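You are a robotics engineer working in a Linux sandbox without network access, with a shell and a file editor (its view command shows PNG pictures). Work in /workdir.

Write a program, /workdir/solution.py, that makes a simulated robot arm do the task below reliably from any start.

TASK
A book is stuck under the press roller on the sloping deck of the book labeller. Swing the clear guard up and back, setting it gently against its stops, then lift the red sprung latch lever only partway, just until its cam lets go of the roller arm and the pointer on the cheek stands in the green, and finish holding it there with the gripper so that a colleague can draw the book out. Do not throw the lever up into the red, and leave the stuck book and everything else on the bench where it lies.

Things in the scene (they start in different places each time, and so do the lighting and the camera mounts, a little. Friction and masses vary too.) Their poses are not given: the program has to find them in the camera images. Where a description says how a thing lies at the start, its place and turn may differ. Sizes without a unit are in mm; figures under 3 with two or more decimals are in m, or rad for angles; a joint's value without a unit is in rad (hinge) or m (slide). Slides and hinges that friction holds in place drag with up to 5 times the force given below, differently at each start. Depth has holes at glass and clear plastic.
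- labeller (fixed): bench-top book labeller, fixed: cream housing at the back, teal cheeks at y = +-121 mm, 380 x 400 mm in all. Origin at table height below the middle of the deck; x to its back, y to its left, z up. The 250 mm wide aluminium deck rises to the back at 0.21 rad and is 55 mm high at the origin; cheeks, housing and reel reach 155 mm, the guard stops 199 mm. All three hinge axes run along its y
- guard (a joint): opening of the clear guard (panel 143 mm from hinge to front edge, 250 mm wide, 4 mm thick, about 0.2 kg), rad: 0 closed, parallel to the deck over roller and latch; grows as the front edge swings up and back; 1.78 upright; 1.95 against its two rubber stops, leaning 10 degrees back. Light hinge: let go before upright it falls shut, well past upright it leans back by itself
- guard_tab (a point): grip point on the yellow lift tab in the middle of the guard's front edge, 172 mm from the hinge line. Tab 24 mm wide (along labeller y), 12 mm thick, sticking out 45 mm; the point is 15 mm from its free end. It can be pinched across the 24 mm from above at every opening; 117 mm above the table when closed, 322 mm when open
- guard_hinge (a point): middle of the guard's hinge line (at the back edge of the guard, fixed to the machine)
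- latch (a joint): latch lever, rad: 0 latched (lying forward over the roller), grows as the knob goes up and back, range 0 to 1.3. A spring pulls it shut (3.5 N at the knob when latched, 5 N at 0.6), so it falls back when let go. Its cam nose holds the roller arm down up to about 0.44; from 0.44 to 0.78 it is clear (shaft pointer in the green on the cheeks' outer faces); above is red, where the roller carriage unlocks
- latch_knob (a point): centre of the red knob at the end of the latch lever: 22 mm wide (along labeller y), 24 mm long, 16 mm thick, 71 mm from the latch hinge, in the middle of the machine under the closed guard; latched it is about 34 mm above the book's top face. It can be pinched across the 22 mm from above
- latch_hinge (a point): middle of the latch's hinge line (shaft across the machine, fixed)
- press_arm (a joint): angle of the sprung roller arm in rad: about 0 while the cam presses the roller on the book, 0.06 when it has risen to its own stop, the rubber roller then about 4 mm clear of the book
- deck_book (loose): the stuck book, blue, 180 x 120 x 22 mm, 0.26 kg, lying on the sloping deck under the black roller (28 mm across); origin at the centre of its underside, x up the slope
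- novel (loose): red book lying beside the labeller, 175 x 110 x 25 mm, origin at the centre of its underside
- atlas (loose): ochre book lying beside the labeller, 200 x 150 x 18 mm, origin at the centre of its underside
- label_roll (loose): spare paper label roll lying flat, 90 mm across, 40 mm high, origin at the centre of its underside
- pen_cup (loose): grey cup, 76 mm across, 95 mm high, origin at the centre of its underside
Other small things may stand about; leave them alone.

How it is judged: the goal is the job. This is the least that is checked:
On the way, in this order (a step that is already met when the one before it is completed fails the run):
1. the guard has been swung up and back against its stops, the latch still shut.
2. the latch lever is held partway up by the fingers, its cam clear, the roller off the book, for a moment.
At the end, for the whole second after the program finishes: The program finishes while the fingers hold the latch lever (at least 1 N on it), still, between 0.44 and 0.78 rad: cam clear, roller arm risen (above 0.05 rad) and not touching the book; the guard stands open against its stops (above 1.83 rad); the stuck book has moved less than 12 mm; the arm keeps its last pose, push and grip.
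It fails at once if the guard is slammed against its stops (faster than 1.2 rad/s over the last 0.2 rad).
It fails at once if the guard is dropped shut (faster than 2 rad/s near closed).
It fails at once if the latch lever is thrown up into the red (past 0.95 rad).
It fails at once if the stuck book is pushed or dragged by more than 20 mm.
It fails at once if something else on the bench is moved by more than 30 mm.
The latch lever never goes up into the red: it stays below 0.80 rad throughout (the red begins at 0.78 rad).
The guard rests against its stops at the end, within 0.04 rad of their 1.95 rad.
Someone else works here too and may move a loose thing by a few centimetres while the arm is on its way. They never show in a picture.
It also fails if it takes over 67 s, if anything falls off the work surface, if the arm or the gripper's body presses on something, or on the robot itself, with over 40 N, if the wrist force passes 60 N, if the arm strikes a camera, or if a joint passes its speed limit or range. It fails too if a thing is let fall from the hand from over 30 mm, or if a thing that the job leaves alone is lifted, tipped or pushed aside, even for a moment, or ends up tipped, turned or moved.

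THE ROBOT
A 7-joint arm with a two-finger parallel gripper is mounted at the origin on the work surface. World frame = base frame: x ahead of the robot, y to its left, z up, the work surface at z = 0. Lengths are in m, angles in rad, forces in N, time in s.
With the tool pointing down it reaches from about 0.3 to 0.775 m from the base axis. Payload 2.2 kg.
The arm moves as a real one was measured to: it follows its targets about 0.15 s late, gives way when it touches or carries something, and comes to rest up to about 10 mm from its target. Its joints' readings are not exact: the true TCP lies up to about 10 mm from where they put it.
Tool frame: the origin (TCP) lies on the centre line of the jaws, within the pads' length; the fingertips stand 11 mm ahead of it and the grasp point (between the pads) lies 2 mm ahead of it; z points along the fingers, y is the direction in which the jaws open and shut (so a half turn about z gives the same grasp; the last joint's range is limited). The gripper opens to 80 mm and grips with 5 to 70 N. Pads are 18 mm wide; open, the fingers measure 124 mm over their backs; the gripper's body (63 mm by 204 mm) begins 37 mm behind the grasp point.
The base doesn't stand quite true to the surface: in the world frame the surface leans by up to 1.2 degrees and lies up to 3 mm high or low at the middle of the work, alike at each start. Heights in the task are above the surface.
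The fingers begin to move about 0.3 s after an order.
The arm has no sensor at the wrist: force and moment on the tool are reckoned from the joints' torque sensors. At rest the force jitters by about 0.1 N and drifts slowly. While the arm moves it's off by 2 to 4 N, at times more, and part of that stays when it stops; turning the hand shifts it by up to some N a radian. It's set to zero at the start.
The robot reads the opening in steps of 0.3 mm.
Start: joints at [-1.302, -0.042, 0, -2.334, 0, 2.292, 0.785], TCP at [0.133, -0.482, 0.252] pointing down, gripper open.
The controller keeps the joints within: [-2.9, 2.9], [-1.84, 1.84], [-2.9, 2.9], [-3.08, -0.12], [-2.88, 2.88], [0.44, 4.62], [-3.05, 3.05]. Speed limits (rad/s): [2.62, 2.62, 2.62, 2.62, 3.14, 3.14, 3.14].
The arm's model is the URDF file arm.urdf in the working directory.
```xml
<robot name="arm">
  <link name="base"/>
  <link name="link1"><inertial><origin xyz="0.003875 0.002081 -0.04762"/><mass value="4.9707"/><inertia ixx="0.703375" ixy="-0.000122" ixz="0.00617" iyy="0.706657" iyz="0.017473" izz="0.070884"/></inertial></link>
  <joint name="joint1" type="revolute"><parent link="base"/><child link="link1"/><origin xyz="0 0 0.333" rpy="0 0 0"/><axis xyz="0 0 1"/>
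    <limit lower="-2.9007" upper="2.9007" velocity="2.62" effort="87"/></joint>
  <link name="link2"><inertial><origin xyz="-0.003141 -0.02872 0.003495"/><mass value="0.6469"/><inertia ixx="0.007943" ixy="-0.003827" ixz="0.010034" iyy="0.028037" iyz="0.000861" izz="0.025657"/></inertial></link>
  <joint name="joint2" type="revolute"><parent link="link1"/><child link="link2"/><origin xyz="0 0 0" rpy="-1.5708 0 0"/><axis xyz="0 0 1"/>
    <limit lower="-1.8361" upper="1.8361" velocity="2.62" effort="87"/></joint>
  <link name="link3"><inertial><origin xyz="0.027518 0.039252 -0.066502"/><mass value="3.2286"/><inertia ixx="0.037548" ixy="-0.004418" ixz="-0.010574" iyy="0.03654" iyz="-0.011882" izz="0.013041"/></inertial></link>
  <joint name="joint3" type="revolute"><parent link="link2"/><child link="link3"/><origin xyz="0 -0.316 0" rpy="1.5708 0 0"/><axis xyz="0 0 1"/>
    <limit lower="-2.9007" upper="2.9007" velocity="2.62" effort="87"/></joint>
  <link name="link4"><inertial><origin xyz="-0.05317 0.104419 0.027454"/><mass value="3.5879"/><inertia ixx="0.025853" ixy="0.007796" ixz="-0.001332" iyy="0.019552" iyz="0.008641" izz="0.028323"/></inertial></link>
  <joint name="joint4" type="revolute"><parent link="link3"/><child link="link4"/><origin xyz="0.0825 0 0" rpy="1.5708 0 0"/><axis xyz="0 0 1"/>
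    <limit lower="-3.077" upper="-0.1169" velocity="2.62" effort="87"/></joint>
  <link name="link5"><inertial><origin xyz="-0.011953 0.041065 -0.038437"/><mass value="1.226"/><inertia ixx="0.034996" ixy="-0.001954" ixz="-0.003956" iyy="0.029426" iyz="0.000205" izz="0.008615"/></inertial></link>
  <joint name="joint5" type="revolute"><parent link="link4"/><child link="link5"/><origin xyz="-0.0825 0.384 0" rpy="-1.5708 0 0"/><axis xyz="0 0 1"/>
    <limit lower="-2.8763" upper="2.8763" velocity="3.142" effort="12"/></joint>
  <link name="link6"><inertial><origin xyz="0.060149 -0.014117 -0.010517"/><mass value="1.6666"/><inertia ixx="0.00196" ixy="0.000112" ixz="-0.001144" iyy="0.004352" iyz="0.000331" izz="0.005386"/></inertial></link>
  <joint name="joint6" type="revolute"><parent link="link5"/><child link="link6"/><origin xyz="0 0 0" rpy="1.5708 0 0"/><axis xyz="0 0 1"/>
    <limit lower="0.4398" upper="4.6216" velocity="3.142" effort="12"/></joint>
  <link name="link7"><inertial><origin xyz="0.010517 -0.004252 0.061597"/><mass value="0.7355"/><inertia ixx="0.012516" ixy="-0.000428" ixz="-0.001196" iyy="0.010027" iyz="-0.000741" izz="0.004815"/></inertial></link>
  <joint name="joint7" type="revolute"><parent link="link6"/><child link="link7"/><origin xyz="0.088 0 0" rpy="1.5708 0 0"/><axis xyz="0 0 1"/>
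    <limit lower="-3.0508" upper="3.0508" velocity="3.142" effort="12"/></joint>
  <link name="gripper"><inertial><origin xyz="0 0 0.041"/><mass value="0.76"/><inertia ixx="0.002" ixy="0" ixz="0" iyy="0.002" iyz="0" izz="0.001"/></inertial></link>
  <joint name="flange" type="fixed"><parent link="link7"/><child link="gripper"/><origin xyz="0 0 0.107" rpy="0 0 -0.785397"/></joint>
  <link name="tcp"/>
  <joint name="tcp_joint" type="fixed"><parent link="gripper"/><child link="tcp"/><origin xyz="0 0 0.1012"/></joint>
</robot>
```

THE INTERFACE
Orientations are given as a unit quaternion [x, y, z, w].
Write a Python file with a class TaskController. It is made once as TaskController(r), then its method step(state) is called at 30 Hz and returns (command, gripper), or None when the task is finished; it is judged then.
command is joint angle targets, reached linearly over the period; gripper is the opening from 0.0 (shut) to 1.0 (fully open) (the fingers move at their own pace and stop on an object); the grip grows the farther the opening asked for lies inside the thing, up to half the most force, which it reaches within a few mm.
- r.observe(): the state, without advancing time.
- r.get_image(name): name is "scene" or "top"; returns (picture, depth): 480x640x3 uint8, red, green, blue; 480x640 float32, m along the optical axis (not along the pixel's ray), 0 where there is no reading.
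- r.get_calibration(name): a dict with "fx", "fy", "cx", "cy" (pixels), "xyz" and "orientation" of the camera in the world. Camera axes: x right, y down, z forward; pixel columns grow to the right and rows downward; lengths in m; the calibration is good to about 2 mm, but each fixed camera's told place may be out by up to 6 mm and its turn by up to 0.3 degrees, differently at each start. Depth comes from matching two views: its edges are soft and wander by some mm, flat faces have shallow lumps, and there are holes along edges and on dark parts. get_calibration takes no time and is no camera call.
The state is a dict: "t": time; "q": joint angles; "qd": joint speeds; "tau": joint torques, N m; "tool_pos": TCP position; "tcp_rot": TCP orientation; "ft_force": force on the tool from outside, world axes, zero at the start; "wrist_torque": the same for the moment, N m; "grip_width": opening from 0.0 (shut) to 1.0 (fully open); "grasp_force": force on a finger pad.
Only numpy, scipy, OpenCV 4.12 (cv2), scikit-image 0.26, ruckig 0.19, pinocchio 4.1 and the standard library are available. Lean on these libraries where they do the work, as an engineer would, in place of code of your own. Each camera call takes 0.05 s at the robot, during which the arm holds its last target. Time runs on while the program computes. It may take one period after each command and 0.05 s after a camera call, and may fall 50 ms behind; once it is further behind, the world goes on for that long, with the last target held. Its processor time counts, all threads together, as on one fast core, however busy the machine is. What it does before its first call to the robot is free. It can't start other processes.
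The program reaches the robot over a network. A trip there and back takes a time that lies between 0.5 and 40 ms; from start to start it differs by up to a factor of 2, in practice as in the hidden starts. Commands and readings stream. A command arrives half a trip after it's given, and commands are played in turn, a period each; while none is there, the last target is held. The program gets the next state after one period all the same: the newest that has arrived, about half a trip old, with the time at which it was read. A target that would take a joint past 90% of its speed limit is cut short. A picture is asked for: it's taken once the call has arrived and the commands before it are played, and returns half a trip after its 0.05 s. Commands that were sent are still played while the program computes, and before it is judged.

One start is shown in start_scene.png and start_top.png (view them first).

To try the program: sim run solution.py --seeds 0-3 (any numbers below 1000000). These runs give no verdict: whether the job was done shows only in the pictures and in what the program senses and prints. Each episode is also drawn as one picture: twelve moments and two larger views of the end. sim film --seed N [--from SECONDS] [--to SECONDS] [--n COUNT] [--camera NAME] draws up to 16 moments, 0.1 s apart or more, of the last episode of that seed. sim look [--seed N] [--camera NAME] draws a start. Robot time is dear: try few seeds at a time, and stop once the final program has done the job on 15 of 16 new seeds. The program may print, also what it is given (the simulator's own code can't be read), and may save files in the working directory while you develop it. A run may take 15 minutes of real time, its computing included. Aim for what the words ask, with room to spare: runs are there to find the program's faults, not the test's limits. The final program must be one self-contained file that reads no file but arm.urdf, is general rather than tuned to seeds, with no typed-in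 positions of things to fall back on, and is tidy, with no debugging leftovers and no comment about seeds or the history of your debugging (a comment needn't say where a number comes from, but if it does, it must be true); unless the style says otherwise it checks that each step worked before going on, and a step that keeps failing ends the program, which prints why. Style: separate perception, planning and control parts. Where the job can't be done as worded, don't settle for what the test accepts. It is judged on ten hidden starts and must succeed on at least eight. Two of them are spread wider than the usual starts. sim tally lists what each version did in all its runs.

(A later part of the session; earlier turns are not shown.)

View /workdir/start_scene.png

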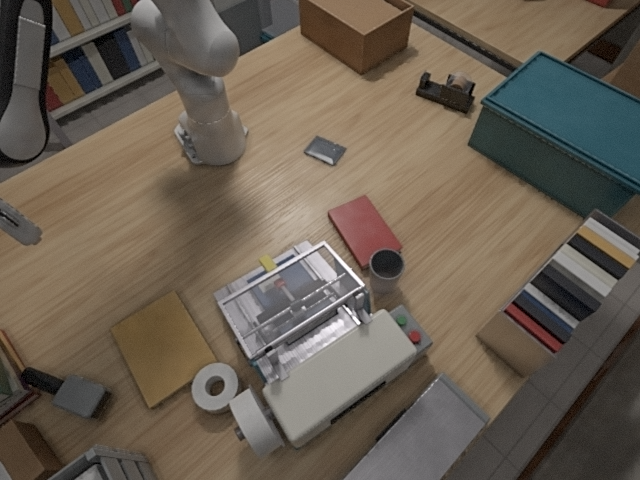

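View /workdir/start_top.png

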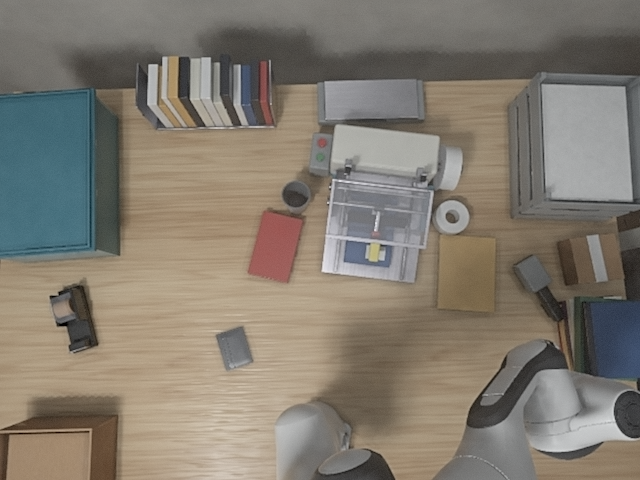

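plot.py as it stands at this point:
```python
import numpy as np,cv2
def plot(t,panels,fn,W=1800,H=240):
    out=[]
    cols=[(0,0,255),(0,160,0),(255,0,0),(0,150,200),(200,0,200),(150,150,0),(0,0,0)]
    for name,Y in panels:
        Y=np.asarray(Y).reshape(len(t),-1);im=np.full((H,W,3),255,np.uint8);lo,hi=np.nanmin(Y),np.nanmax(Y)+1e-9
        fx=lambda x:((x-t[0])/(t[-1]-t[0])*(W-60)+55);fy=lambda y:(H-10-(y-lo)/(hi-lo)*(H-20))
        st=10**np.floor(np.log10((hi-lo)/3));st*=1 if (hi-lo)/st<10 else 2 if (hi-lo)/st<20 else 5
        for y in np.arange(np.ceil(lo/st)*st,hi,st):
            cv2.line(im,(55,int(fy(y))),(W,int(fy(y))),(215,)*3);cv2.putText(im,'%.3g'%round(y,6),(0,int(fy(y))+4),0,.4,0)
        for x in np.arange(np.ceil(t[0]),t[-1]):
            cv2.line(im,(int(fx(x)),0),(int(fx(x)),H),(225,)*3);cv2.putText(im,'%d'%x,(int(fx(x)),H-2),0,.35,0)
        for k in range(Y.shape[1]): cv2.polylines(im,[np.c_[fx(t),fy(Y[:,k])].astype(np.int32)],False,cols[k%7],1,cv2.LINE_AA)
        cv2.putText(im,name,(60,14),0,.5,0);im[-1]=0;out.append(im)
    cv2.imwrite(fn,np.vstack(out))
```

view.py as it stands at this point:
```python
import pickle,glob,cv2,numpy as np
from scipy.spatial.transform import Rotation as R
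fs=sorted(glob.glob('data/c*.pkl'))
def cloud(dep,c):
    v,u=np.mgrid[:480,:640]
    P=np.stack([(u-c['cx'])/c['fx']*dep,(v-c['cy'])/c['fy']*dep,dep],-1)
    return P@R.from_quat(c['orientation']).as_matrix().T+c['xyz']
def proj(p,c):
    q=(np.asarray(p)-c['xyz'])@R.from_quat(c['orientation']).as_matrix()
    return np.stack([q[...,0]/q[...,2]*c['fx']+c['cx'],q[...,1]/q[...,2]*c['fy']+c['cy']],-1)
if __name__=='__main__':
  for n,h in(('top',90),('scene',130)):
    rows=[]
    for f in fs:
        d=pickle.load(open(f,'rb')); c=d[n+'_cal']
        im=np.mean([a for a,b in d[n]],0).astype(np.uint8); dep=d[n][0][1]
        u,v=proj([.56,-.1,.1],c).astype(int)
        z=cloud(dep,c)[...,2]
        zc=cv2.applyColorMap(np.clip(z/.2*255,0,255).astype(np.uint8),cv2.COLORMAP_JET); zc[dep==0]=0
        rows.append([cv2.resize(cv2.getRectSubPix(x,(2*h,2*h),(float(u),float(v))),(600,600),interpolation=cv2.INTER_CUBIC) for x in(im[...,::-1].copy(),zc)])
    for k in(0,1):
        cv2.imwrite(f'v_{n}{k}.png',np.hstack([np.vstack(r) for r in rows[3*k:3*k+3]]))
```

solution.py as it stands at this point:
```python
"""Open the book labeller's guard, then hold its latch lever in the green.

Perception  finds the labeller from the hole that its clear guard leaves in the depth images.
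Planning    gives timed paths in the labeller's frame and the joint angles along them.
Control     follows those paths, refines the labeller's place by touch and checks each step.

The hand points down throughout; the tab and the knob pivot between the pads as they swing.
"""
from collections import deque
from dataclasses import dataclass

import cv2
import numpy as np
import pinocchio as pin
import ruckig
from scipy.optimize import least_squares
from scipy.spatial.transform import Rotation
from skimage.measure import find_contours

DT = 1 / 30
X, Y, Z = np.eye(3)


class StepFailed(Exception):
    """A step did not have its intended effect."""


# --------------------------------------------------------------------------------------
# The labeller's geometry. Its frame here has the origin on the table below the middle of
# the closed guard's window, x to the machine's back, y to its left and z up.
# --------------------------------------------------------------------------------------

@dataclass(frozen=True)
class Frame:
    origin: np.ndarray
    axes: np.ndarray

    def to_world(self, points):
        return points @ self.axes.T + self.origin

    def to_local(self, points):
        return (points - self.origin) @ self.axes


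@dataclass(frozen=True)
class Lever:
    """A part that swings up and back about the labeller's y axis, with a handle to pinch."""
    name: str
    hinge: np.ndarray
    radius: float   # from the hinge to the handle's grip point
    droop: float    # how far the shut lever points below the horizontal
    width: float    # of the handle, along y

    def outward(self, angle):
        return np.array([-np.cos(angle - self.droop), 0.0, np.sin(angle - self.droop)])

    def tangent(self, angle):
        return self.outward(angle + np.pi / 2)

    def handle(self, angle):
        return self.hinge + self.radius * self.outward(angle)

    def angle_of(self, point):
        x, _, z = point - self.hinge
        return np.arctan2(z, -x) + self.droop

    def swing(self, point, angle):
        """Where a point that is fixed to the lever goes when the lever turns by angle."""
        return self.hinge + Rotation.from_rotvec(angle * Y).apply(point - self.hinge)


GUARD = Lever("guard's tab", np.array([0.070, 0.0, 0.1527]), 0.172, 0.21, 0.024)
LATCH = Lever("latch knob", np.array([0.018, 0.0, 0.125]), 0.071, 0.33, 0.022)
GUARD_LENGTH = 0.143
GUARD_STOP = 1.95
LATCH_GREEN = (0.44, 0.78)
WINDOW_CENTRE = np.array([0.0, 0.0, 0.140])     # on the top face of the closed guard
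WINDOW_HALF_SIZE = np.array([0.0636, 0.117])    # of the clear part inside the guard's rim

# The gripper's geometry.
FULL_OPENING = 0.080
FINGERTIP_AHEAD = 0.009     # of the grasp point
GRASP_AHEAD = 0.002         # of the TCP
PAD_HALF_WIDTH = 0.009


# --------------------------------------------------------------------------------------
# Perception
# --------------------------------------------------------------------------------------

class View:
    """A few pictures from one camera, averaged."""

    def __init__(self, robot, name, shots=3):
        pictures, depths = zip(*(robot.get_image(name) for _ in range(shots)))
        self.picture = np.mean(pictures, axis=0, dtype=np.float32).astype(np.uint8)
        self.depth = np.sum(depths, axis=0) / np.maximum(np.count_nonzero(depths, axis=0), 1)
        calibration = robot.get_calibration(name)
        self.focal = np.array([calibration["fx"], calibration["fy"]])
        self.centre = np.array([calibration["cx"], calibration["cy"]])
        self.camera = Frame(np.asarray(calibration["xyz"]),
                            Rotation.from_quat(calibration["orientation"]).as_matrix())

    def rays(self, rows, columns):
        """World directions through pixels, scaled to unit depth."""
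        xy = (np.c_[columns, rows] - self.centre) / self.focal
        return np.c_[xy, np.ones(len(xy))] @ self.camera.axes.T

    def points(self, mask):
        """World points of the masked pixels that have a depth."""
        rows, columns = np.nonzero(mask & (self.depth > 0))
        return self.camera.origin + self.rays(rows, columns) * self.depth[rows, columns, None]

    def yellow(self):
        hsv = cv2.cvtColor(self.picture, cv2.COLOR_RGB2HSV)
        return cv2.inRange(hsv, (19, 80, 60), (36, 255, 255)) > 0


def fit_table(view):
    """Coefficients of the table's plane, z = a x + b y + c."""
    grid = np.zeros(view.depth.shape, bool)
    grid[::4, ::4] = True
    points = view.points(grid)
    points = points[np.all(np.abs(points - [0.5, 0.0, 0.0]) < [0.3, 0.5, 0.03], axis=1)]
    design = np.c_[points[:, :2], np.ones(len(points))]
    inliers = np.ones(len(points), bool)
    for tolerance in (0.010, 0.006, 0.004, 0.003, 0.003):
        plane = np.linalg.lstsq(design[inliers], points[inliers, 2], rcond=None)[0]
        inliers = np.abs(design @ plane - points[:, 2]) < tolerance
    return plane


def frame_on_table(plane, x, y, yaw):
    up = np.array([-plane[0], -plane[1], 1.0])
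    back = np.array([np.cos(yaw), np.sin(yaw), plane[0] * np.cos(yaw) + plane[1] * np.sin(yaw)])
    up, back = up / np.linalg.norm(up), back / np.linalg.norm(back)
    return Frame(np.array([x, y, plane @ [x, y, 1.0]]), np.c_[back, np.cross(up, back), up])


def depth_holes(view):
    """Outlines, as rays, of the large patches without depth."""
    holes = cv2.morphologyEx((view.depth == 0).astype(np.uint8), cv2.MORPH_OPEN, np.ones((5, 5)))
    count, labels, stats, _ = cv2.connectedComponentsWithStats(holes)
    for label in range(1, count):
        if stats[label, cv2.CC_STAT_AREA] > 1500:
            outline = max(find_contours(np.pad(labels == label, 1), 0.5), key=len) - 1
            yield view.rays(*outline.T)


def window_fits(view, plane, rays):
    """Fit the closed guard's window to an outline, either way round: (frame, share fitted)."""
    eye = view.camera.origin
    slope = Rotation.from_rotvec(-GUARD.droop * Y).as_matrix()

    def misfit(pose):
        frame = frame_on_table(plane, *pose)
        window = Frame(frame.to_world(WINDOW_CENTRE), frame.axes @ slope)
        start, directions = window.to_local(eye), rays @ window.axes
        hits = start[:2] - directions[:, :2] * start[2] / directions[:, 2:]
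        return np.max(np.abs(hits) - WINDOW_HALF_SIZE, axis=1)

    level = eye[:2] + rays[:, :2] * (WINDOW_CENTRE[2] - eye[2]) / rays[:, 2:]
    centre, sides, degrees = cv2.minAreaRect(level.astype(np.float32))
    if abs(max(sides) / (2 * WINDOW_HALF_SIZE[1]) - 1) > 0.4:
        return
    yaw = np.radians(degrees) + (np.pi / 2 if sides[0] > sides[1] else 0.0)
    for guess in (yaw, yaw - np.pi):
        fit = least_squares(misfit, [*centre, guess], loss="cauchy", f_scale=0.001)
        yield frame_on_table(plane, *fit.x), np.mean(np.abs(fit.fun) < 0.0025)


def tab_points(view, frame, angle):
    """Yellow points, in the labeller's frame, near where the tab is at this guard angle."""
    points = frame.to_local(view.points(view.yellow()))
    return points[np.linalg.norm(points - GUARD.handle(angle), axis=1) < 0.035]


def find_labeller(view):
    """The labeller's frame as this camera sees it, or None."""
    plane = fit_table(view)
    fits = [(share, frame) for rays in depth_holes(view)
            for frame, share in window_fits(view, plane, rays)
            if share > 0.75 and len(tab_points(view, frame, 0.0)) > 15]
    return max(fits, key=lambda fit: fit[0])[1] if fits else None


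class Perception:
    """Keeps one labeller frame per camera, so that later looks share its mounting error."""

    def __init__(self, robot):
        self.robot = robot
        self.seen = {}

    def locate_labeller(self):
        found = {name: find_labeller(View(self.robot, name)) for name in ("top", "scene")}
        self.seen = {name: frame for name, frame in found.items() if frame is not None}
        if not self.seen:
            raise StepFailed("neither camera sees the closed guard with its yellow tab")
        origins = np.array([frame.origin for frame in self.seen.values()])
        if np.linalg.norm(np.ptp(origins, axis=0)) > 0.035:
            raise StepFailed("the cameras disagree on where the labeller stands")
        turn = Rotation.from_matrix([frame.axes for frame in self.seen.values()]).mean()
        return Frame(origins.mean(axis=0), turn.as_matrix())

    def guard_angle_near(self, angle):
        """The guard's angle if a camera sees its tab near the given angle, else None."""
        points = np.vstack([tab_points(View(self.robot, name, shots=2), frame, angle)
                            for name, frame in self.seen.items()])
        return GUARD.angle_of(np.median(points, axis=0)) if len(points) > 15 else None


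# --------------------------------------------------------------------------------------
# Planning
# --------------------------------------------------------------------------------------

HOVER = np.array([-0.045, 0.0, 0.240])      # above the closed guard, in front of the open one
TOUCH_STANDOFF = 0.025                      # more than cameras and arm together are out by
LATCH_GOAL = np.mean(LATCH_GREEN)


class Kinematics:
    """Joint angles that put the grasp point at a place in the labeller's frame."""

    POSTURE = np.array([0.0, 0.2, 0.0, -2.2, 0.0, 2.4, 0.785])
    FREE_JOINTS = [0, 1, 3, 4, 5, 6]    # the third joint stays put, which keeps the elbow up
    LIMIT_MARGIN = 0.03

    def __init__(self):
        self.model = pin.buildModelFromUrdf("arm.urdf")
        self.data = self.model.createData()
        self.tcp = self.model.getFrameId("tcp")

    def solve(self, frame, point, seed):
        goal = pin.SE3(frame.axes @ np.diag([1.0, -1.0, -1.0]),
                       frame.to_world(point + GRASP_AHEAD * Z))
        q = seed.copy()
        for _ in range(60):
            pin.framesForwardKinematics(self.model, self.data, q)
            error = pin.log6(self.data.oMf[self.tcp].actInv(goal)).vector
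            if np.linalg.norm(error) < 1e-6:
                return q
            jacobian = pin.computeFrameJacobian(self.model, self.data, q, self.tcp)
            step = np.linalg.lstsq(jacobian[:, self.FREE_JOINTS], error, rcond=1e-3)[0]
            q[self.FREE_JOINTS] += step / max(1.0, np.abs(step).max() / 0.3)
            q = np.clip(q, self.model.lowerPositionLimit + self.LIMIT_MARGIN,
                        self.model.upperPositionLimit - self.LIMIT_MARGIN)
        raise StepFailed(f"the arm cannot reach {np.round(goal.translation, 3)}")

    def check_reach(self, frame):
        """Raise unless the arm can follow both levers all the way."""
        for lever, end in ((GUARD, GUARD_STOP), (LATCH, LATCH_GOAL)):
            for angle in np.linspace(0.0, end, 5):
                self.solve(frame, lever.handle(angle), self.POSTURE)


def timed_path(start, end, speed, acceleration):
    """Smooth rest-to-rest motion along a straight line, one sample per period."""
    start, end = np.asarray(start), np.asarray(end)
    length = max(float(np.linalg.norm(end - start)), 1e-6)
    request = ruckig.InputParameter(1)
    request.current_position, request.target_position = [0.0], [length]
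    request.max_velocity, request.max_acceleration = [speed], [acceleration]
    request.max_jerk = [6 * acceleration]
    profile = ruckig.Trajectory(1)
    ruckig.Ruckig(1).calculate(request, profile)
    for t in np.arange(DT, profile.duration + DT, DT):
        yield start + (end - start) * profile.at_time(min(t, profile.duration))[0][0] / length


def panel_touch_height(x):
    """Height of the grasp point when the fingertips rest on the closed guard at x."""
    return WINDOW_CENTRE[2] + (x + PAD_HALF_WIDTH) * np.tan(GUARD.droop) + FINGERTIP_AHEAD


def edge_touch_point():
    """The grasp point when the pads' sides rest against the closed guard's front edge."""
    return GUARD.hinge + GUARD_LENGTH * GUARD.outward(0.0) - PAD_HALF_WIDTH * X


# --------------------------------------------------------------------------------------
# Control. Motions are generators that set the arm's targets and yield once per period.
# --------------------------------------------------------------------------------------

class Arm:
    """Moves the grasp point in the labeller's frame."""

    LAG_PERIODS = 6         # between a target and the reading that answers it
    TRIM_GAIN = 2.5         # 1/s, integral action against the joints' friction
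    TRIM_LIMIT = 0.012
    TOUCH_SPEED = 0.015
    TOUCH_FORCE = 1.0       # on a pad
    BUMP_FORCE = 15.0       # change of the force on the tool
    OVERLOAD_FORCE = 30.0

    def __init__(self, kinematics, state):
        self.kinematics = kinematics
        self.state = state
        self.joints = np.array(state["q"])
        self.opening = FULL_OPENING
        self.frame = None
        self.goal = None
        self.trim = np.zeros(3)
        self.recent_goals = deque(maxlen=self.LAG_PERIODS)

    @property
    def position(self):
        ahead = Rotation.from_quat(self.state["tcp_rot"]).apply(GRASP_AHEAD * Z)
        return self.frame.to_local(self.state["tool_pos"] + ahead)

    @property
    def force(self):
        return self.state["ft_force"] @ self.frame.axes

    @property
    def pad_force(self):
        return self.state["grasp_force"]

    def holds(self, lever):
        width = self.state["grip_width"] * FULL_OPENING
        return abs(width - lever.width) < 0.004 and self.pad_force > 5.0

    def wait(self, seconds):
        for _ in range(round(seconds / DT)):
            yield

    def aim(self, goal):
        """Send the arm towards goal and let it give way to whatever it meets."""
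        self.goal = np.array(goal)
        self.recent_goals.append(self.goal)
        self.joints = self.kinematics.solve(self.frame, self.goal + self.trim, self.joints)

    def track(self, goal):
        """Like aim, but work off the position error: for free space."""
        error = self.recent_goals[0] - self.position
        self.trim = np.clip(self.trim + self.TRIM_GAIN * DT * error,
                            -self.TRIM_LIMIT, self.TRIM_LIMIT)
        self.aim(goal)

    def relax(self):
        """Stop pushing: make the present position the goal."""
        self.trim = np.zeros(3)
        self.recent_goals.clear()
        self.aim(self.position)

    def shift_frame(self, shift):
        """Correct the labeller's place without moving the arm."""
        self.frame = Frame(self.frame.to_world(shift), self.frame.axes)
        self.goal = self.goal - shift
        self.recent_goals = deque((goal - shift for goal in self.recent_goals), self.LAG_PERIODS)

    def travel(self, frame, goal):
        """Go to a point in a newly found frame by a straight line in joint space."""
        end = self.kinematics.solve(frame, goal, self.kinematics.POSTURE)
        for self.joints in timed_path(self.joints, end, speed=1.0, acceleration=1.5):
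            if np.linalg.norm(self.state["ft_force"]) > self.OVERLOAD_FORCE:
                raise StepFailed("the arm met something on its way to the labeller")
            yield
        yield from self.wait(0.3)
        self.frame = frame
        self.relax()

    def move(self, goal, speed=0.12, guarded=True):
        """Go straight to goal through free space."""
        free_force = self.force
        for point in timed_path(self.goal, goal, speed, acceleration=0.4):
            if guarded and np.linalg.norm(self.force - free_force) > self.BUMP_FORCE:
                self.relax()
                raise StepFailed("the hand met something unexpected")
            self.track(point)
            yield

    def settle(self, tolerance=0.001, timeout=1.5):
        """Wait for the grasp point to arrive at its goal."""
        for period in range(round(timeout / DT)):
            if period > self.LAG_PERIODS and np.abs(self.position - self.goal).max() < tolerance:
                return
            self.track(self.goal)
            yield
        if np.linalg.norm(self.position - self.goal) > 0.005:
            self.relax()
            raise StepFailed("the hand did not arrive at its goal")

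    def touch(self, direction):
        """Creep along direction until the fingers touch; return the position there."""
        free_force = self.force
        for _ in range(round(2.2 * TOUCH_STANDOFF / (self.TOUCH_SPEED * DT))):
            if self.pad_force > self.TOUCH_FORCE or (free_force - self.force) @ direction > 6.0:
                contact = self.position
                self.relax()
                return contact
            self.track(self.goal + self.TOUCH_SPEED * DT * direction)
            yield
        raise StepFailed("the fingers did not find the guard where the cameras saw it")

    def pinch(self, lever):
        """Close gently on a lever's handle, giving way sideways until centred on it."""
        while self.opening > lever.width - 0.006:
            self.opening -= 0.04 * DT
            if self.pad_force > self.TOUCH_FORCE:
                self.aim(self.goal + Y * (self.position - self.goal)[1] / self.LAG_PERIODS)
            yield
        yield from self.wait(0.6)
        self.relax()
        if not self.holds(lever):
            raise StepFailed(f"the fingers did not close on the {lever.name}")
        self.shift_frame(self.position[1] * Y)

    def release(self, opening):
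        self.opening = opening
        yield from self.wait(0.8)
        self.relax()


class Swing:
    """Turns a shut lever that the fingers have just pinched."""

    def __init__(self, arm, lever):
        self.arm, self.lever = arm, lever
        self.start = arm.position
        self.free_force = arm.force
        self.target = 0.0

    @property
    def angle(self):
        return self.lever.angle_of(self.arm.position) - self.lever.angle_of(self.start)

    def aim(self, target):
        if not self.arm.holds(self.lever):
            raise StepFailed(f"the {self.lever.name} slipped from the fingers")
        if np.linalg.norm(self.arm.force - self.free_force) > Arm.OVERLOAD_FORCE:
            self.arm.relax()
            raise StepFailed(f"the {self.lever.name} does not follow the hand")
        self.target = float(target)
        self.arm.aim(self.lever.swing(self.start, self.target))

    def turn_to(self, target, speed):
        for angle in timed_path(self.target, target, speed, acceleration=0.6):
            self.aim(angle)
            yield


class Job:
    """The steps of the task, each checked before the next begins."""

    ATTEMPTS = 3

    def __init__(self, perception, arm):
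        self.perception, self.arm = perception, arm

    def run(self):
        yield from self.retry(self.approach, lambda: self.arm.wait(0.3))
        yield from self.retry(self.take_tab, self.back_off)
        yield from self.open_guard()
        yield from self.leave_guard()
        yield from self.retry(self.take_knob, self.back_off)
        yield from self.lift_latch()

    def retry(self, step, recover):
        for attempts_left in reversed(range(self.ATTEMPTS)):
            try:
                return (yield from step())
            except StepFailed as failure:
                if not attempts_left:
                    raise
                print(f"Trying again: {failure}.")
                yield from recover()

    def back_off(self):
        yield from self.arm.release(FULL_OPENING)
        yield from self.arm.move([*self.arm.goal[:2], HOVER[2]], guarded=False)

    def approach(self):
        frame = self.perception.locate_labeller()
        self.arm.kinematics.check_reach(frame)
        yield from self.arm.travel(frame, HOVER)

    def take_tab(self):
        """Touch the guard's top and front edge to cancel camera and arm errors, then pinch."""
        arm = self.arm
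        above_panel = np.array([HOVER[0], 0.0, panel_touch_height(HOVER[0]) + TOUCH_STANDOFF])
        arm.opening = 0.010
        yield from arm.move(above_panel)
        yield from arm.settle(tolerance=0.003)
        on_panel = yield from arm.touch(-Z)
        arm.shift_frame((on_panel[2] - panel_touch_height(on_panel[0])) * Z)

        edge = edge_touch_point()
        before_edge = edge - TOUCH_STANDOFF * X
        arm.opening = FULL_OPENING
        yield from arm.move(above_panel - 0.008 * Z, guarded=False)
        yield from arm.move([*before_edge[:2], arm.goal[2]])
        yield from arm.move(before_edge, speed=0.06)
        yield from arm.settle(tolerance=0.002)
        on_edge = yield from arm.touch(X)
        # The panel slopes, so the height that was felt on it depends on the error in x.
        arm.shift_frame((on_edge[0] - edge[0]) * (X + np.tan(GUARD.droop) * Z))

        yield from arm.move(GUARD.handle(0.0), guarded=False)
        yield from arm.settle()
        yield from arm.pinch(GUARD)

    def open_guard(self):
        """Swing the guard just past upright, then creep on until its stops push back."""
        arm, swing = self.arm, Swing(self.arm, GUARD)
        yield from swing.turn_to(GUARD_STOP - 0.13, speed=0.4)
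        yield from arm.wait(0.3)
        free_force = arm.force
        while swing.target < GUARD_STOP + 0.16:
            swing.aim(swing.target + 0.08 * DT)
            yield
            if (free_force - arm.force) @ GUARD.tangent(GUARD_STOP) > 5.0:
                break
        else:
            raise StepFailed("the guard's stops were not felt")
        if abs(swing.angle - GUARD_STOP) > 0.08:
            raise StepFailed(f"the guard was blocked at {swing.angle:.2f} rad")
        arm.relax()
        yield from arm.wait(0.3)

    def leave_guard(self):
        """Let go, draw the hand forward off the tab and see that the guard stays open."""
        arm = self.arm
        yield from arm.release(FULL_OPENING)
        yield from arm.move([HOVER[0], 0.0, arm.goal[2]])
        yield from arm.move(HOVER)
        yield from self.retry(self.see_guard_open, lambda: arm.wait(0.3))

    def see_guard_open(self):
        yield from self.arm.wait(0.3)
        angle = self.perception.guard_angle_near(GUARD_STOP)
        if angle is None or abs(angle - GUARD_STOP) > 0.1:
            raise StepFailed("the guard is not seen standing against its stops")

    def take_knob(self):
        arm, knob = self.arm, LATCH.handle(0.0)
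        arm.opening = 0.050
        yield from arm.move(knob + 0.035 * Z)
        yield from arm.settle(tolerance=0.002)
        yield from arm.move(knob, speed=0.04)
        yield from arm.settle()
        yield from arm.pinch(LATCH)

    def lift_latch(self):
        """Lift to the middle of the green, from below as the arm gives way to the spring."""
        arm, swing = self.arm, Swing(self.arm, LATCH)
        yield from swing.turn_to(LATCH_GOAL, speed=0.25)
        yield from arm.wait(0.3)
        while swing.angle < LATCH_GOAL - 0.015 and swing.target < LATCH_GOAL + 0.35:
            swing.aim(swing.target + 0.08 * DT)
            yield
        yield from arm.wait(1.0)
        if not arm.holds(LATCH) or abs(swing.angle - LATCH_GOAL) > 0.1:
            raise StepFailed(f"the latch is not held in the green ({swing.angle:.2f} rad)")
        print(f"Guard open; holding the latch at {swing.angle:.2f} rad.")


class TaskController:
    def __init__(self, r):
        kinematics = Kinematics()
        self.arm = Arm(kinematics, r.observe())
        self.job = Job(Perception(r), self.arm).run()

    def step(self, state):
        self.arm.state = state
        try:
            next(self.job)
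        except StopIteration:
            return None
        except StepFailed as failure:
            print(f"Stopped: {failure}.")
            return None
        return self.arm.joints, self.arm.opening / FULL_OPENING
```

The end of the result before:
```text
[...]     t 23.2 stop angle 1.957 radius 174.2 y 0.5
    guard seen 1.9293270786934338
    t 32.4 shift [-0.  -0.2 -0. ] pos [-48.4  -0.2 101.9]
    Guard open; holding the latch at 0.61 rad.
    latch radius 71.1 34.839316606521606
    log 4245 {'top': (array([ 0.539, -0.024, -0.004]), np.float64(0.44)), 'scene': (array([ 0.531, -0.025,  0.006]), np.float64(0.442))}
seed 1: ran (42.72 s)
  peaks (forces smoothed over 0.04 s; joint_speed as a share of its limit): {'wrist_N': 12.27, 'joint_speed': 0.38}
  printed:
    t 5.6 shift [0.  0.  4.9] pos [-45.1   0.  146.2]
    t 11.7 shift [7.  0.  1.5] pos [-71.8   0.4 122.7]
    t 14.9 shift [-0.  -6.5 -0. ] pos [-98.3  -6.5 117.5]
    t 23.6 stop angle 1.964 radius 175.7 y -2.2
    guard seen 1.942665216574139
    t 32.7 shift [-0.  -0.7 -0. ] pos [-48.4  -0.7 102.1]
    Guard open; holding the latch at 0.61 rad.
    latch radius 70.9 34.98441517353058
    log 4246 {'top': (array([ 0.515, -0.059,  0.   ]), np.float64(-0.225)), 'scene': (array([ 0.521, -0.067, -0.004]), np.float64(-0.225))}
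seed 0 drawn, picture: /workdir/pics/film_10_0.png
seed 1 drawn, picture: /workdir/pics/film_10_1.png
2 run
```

```bash
cd /workdir; cat > rv.py <<'E'
import sys,pickle
from plot import *
from view import proj
def cheek(id,key):
    L,seen,sn=pickle.load(open('data/r%s.pkl'%id,'rb'));o,M=seen['scene'];im,dep,c=sn[key]['scene']
    Xs,Z=np.meshgrid(np.arange(-.035,.075,.00025),np.arange(.15,.06,-.00025))
    uv=proj(np.stack([Xs,Xs*0-.127,Z],-1)@M.T+o,c).astype(np.float32)
    a=cv2.remap(im.astype(np.float32),uv[...,0],uv[...,1],cv2.INTER_CUBIC);a=np.clip(a/np.percentile(a,75)*190,0,255).astype(np.uint8)[...,::-1].copy()
    u,v=proj(np.array([-.02,0,.14])@M.T+o,c)
    b=cv2.resize(cv2.getRectSubPix(im,(110,90),(float(u),float(v))),a.shape[1::-1],interpolation=cv2.INTER_CUBIC)[...,::-1]
    cv2.putText(a,'%s %s'%(id,key),(5,15),0,.5,(0,255,255))
    return a,b
if __name__=='__main__':
    L,seen,sn=pickle.load(open('data/r%s.pkl'%sys.argv[1],'rb'))
    plot(L[:,0],[('meas',L[:,4:7]*1e3),('err',np.clip((L[6:,4:7]-L[:-6,1:4])*1e3,-15,15)[np.r_[[0]*6,:len(L)-6]]),('F',L[:,7:10]),('trim',L[:,10:13]*1e3),('g',L[:,13:15])],'pl.png')
    cv2.imwrite('ck.png',np.vstack([np.hstack([*cheek(i,'knob'),*cheek(i,'end')]) for i in sys.argv[1:]]))
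E
python rv.py 4245 4246
```

View /workdir/pl.png

View /workdir/ck.png

View /workdir/pics/film_10_0.png

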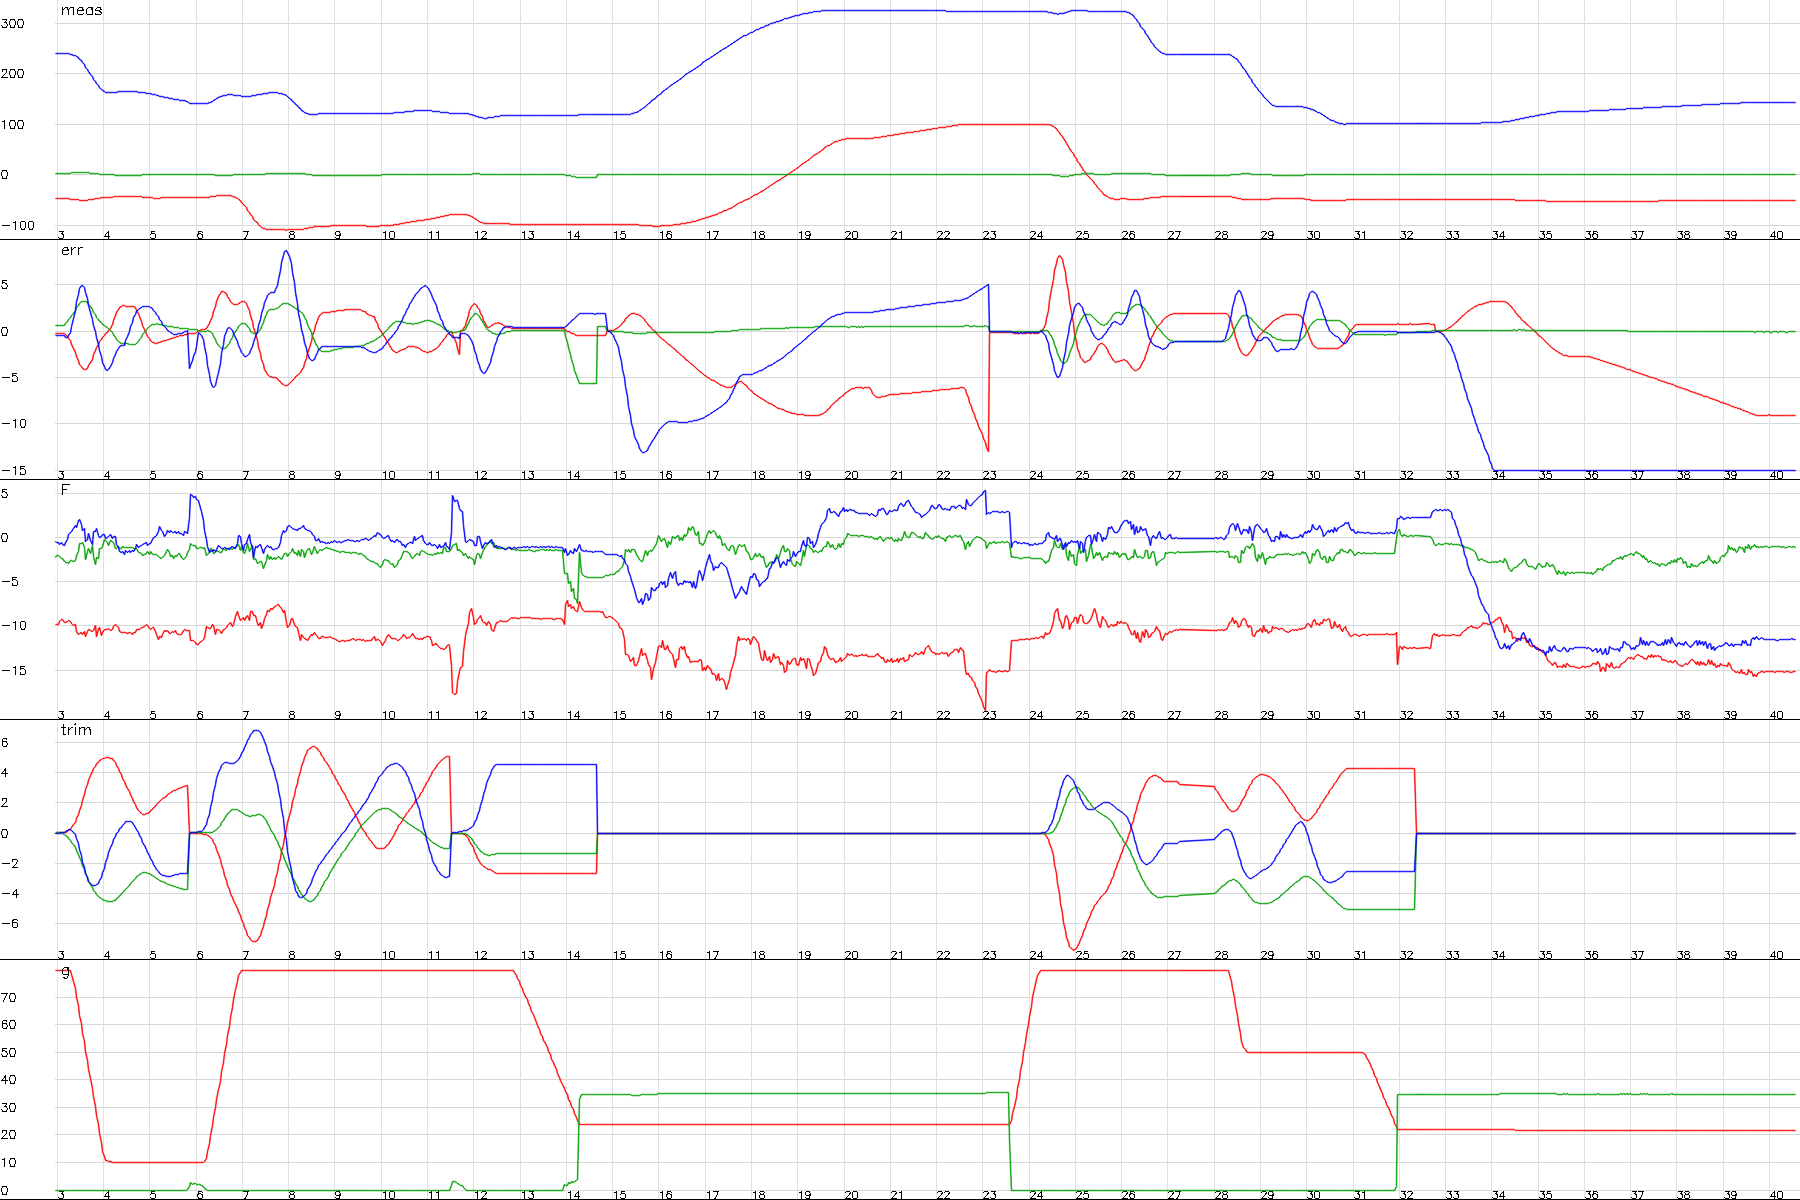

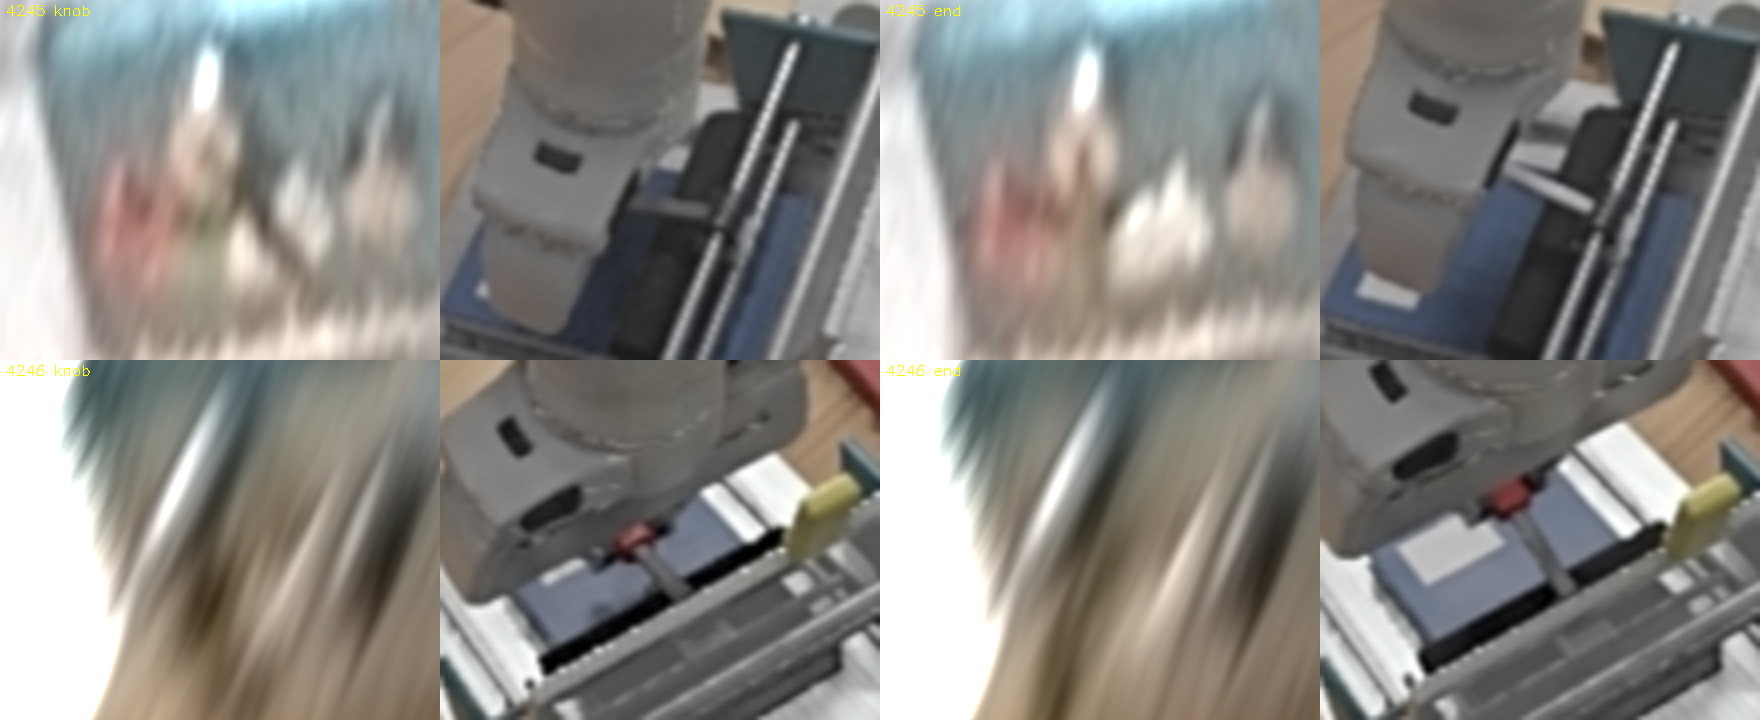

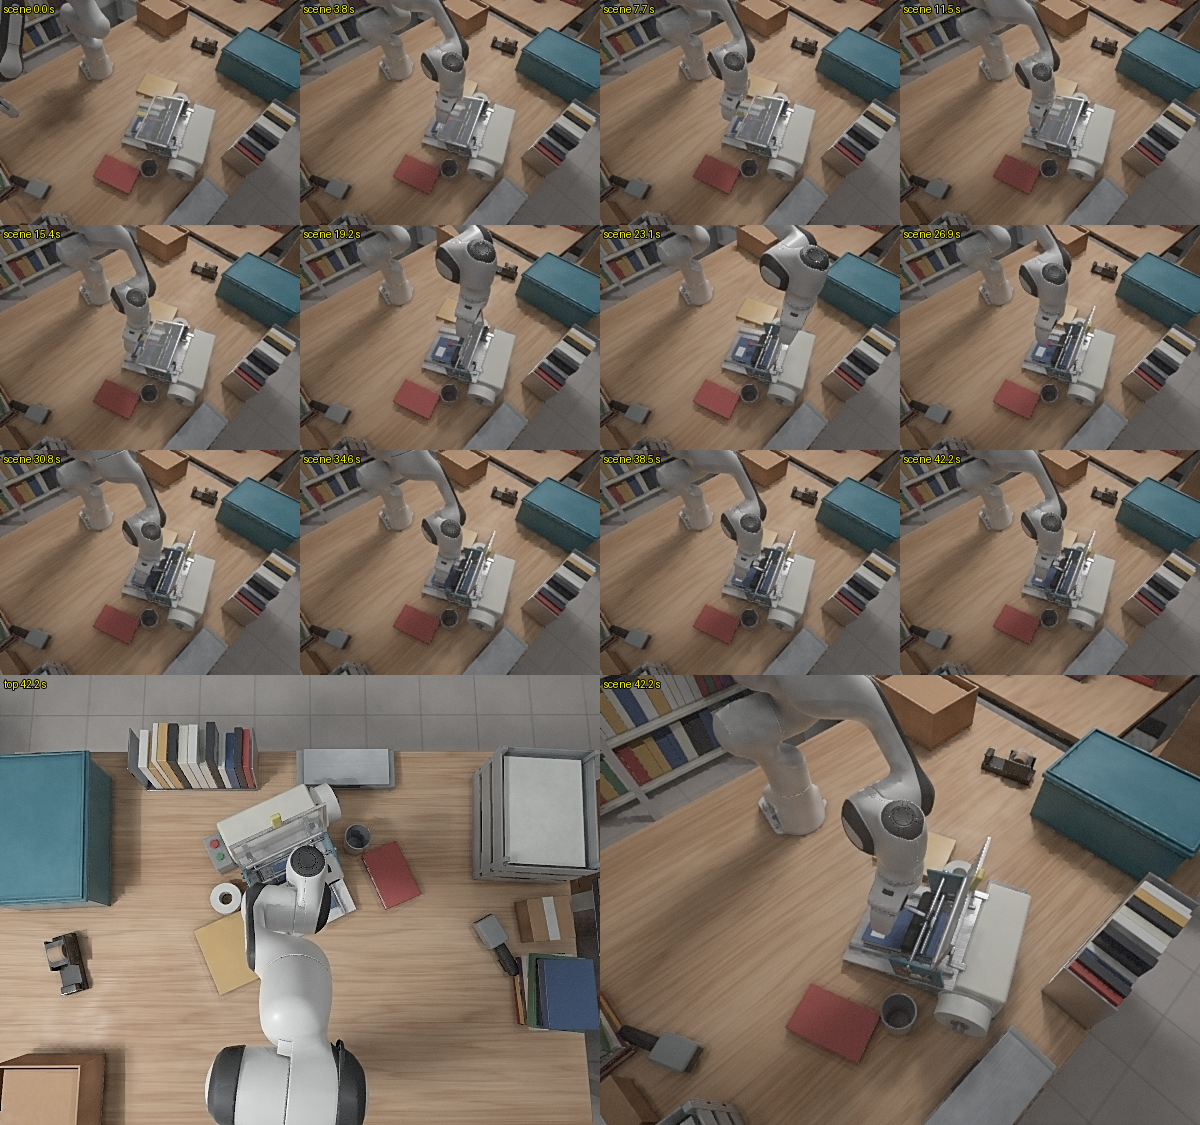

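```bash
cd /workdir; python - <<'E'
s=open('solution.py').read()
def rep(a,b):
    global s
    assert s.count(a)==1,a
    s=s.replace(a,b)
rep("(19, 80, 60), (36, 255, 255)","(17, 50, 50), (40, 255, 255)")
rep("The hand points down throughout; the tab and the knob pivot between the pads as they swing.","The hand comes from above; the tab and the knob pivot between the pads as they swing.")
rep('''    LIMIT_MARGIN = 0.03
''','''    LIMIT_MARGIN = 0.03
    UPRIGHT_REACH = 0.70    # farther out, the hand leans to keep the elbow bent
    LEAN_RATE = 4.0         # rad per m beyond that reach
''')
rep('''        goal = pin.SE3(frame.axes @ np.diag([1.0, -1.0, -1.0]),
                       frame.to_world(point + GRASP_AHEAD * Z))
        q = seed.copy()
''','''        goal = self.tcp_pose(frame, point)
        q = seed.copy()
''')
rep('''    def solve(self, frame''','''    def tcp_pose(self, frame, point):
        """Fingers down, jaws closing along the labeller's y."""
        place = frame.to_world(point)
        lean = np.clip(self.LEAN_RATE * (np.hypot(*place[:2]) - self.UPRIGHT_REACH), 0.0, 0.5)
        axes = frame.axes @ Rotation.from_euler("xy", [np.pi, -lean]).as_matrix()
        return pin.SE3(axes, place - GRASP_AHEAD * axes[:, 2])

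    def solve(self, frame''')
rep('''        while self.opening > lever.width - 0.006:
            self.opening -= 0.04 * DT
            if self.pad_force > self.TOUCH_FORCE:
                self.aim(self.goal + Y * (self.position - self.goal)[1] / self.LAG_PERIODS)
            yield
        yield from self.wait(0.6)
        self.relax()
''','''        squeezed = lever.width - 0.006
        closing = np.arange(self.opening, squeezed, -self.CLOSING_SPEED * DT)
        for self.opening in np.r_[closing, np.full(round(0.6 / DT), squeezed)]:
            if self.pad_force > self.TOUCH_FORCE:
                self.aim(self.goal + Y * (self.position - self.goal)[1] / self.LAG_PERIODS)
            yield
        self.relax()
''')
rep('''    TOUCH_SPEED = 0.015
''','''    CLOSING_SPEED = 0.04
    TOUCH_SPEED = 0.015
''')
a=s.index("class Swing:");b=s.index("class Job:")
s=s[:a]+'''class Swing:
    """Turns a shut lever that the fingers have just pinched.

    The arm gives way to the lever's load and to the friction of the handle in the pads, so it
    is aimed ahead of the handle, along the tangent, by a lead that the angle error builds up.
    """

    LEAD_GAIN = 1.5     # 1/s
    LEAD_LIMIT = 0.035

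    def __init__(self, arm, lever):
        self.arm, self.lever = arm, lever
        self.start = arm.position
        self.free_force = arm.force
        self.target = 0.0
        self.lead = 0.0
        self.recent_targets = deque([0.0], maxlen=Arm.LAG_PERIODS)

    @property
    def angle(self):
        return self.lever.angle_of(self.arm.position) - self.lever.angle_of(self.start)

    def check(self):
        if not self.arm.holds(self.lever):
            raise StepFailed(f"the {self.lever.name} slipped from the fingers")
        if np.linalg.norm(self.arm.force - self.free_force) > Arm.OVERLOAD_FORCE:
            self.arm.relax()
            raise StepFailed(f"the {self.lever.name} does not follow the hand")

    def aim(self, target):
        """Aim at an angle with the present lead."""
        self.check()
        self.target = float(target)
        self.recent_targets.append(self.target)
        self.arm.aim(self.lever.swing(self.start, self.target)
                     + self.lead * self.lever.tangent(self.target))

    def track(self, target):
        """Like aim, but adapt the lead."""
        behind = (self.recent_targets[0] - self.angle) * self.lever.radius
        self.lead = np.clip(self.lead + self.LEAD_GAIN * DT * behind,
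                            -self.LEAD_LIMIT, self.LEAD_LIMIT)
        self.aim(target)

    def turn_to(self, target, speed):
        for angle in timed_path(self.target, target, speed, acceleration=0.6):
            self.track(angle)
            yield

    def settle(self, tolerance=0.02, timeout=2.5):
        for _ in range(round(timeout / DT)):
            if abs(self.target - self.angle) < tolerance:
                return
            self.track(self.target)
            yield

    def ease_off(self):
        """Drop the part of the lead that only worked against friction, so that nothing creeps."""
        for self.lead in np.linspace(self.lead, 0.6 * self.lead, round(0.5 / DT)):
            self.aim(self.target)
            yield


'''+s[b:]
rep('''        yield from self.retry(self.take_knob, self.back_off)
        yield from self.lift_latch()
''','''        yield from self.retry(self.work_latch, self.back_off)
''')
rep('''    def back_off(self):
        yield from self.arm.release(FULL_OPENING)
        yield from self.arm.move([*self.arm.goal[:2], HOVER[2]], guarded=False)
''','''    def back_off(self):
        """Put the latch down if it is in the fingers, let go and rise."""
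        arm = self.arm
        arm.relax()
        if arm.holds(LATCH) and np.linalg.norm(arm.position - LATCH.hinge) < LATCH.radius + 0.015:
            yield from arm.move(LATCH.handle(0.0), speed=0.02, guarded=False)
        yield from arm.release(FULL_OPENING)
        yield from arm.move([*arm.goal[:2], HOVER[2]], guarded=False)
''')
rep('''    def take_knob(self):''','''    def work_latch(self):
        yield from self.take_knob()
        yield from self.lift_latch()

    def take_knob(self):''')
a=s.index('        """Lift to the middle of the green');b=s.index('        print(f"Guard open')
s=s[:a]+'''        """Lift to the middle of the green and see that the lever stays there."""
        arm, swing = self.arm, Swing(self.arm, LATCH)
        yield from swing.turn_to(LATCH_GOAL, speed=0.18)
        yield from swing.settle()
        yield from swing.ease_off()
        yield from arm.wait(0.5)
        resting = swing.angle
        yield from arm.wait(1.0)
        swing.check()
        if abs(swing.angle - LATCH_GOAL) > 0.1 or abs(swing.angle - resting) > 0.02:
            raise StepFailed(f"the latch does not rest in the green ({swing.angle:.2f} rad)")
'''+s[b:]
rep("GUARD_STOP - 0.13, speed=0.4","GUARD_STOP - 0.12, speed=0.4")
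open('solution.py','w').write(s)
E
cat >> devtail.py <<'E'
_eo=Swing.ease_off
def eo(self):
    print('t %.1f lead %.1f angle %.3f'%(self.arm.state['t'],self.lead*1e3,self.angle));yield from _eo(self)
Swing.ease_off=eo
E
python - <<'E'
import solution as S,numpy as np,itertools
K=S.Kinematics()
for x,y,yaw in itertools.product((.42,.46,.62,.66,.70),(-.25,0,.25),(-.8,0,.8)):
    f=S.frame_on_table(np.zeros(3),x,y,yaw)
    try:
        K.check_reach(f);K.solve(f,S.GUARD.handle(2.1),K.POSTURE);K.solve(f,S.GUARD.handle(0)-.015*S.X,K.POSTURE)
    except S.StepFailed as e: print(x,y,yaw,e)
print(K.tcp_pose(S.frame_on_table(np.zeros(3),.68,0,0),S.GUARD.handle(1.95)))
E
cat solution.py devtail.py > dev.py && sim run dev.py --seeds 2-5
```

```text
  R =
     0.95053 -3.80414e-17     0.310632
-3.08149e-33           -1 -1.22465e-16
    0.310632  1.16406e-16     -0.95053
  p =    0.778343 2.44929e-19    0.324145

seed 2: ran (38.53 s)
  peaks (forces smoothed over 0.04 s; joint_speed as a share of its limit): {'wrist_N': 10.46, 'joint_speed': 0.38}
  printed:
    t 6.0 shift [0.  0.  3.1] pos [-44.9  -0.  144.5]
    t 10.6 shift [-0.5 -0.  -0.1] pos [-79.4  -0.3 122.7]
    t 13.8 shift [-0.  -6.9 -0. ] pos [-98.9  -6.9 117.9]
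    t 21.8 stop angle 1.966 radius 175.4 y -1.1
    guard seen 1.9283955378589066
    t 30.8 shift [-0.  -0.2 -0. ] pos [-48.5  -0.2 102.3]
    t 34.9 lead 17.3 angle 0.596
    Guard open; holding the latch at 0.60 rad.
    latch radius 71.3 34.94786202907562
    log 7760 {'top': (array([0.538, 0.104, 0.005]), np.float64(0.389)), 'scene': (array([ 0.531,  0.11 , -0.003]), np.float64(0.39))}
seed 3: ran (38.51 s, 0.07 s of it while the program computed)
  peaks (forces smoothed over 0.04 s; joint_speed as a share of its limit): {'wrist_N': 10.8, 'joint_speed': 0.37}
  printed:
    t 5.8 shift [0.  0.  2.2] pos [-4.480e+01 -1.000e-01  1.436e+02]
    t 10.6 shift [2.8 0.  0.6] pos [-76.   -0.3 122.8]
    t 13.8 shift [-0. -4. -0.] pos [-98.9  -4.  118.4]
    t 21.8 stop angle 1.961 radius 175.1 y -1.9
    guard seen 1.935654172462634
    t 30.8 shift [-0.  -0.2 -0. ] pos [-48.6  -0.2 102.3]
    t 34.9 lead 17.4 angle 0.596
    Guard open; holding the latch at 0.60 rad.
    latch radius 71.4 34.94412660598755
    log 7761 {'top': (array([ 0.54 , -0.058,  0.006]), np.float64(0.207)), 'scene': (array([ 0.541, -0.054, -0.001]), np.float64(0.21))}
seed 4: ran (38.86 s)
  peaks (forces smoothed over 0.04 s; joint_speed as a share of its limit): {'wrist_N': 10.86, 'joint_speed': 0.37}
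  printed:
    t 5.8 shift [0.  0.  4.6] pos [-44.9   0.  145.9]
    t 10.8 shift [7.5 0.  1.6] pos [-71.4   0.2 122.7]
    t 13.9 shift [-0.  -0.9 -0. ] pos [-98.4  -0.9 117.7]
    t 22.1 stop angle 1.965 radius 177.2 y -2.6
    guard seen 1.9492123707893887
    t 31.2 shift [-0.  -0.4 -0. ] pos [-48.8  -0.4 102.5]
    t 35.2 lead 18.8 angle 0.595
    Guard open; holding the latch at 0.60 rad.
    latch radius 71.6 34.99328076839447
    log 7767 {'top': (array([ 0.59 ,  0.004, -0.005]), np.float64(-0.256)), 'scene': (array([0.59 , 0.006, 0.003]), np.float64(-0.25))}
seed 5: ran (39.48 s, 0.07 s of it while the program computed)
  peaks (forces smoothed over 0.04 s; joint_speed as a share of its limit): {'wrist_N': 11.51, 'joint_speed': 0.39}
  printed:
    t 6.2 shift [0.  0.  2.2] pos [-44.8  -0.  143.5]
    t 11.0 shift [3.6 0.  0.8] pos [-7.520e+01 -1.000e-01  1.226e+02]
    t 14.2 shift [-0.  -3.8 -0. ] pos [-98.7  -3.8 117.7]
    t 22.3 stop angle 1.965 radius 176.5 y -1.7
    guard seen 1.9290664275865321
    t 31.8 shift [-0.  -0.2 -0. ] pos [-47.9  -0.2 102. ]
    t 35.9 lead 18.7 angle 0.594
    Guard open; holding the latch at 0.60 rad.
    latch radius 70.9 34.95915949344635
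    log 7764 {'top': (array([0.52 , 0.145, 0.001]), np.float64(0.377)), 'scene': (array([ 0.521,  0.145, -0.002]), np.float64(0.384))}
seed 2 drawn, picture: /workdir/pics/film_14_2.png
seed 3 drawn, picture: /workdir/pics/film_14_3.png
seed 4 drawn, picture: /workdir/pics/film_14_4.png
seed 5 drawn, picture: /workdir/pics/film_14_5.png
4 run
```

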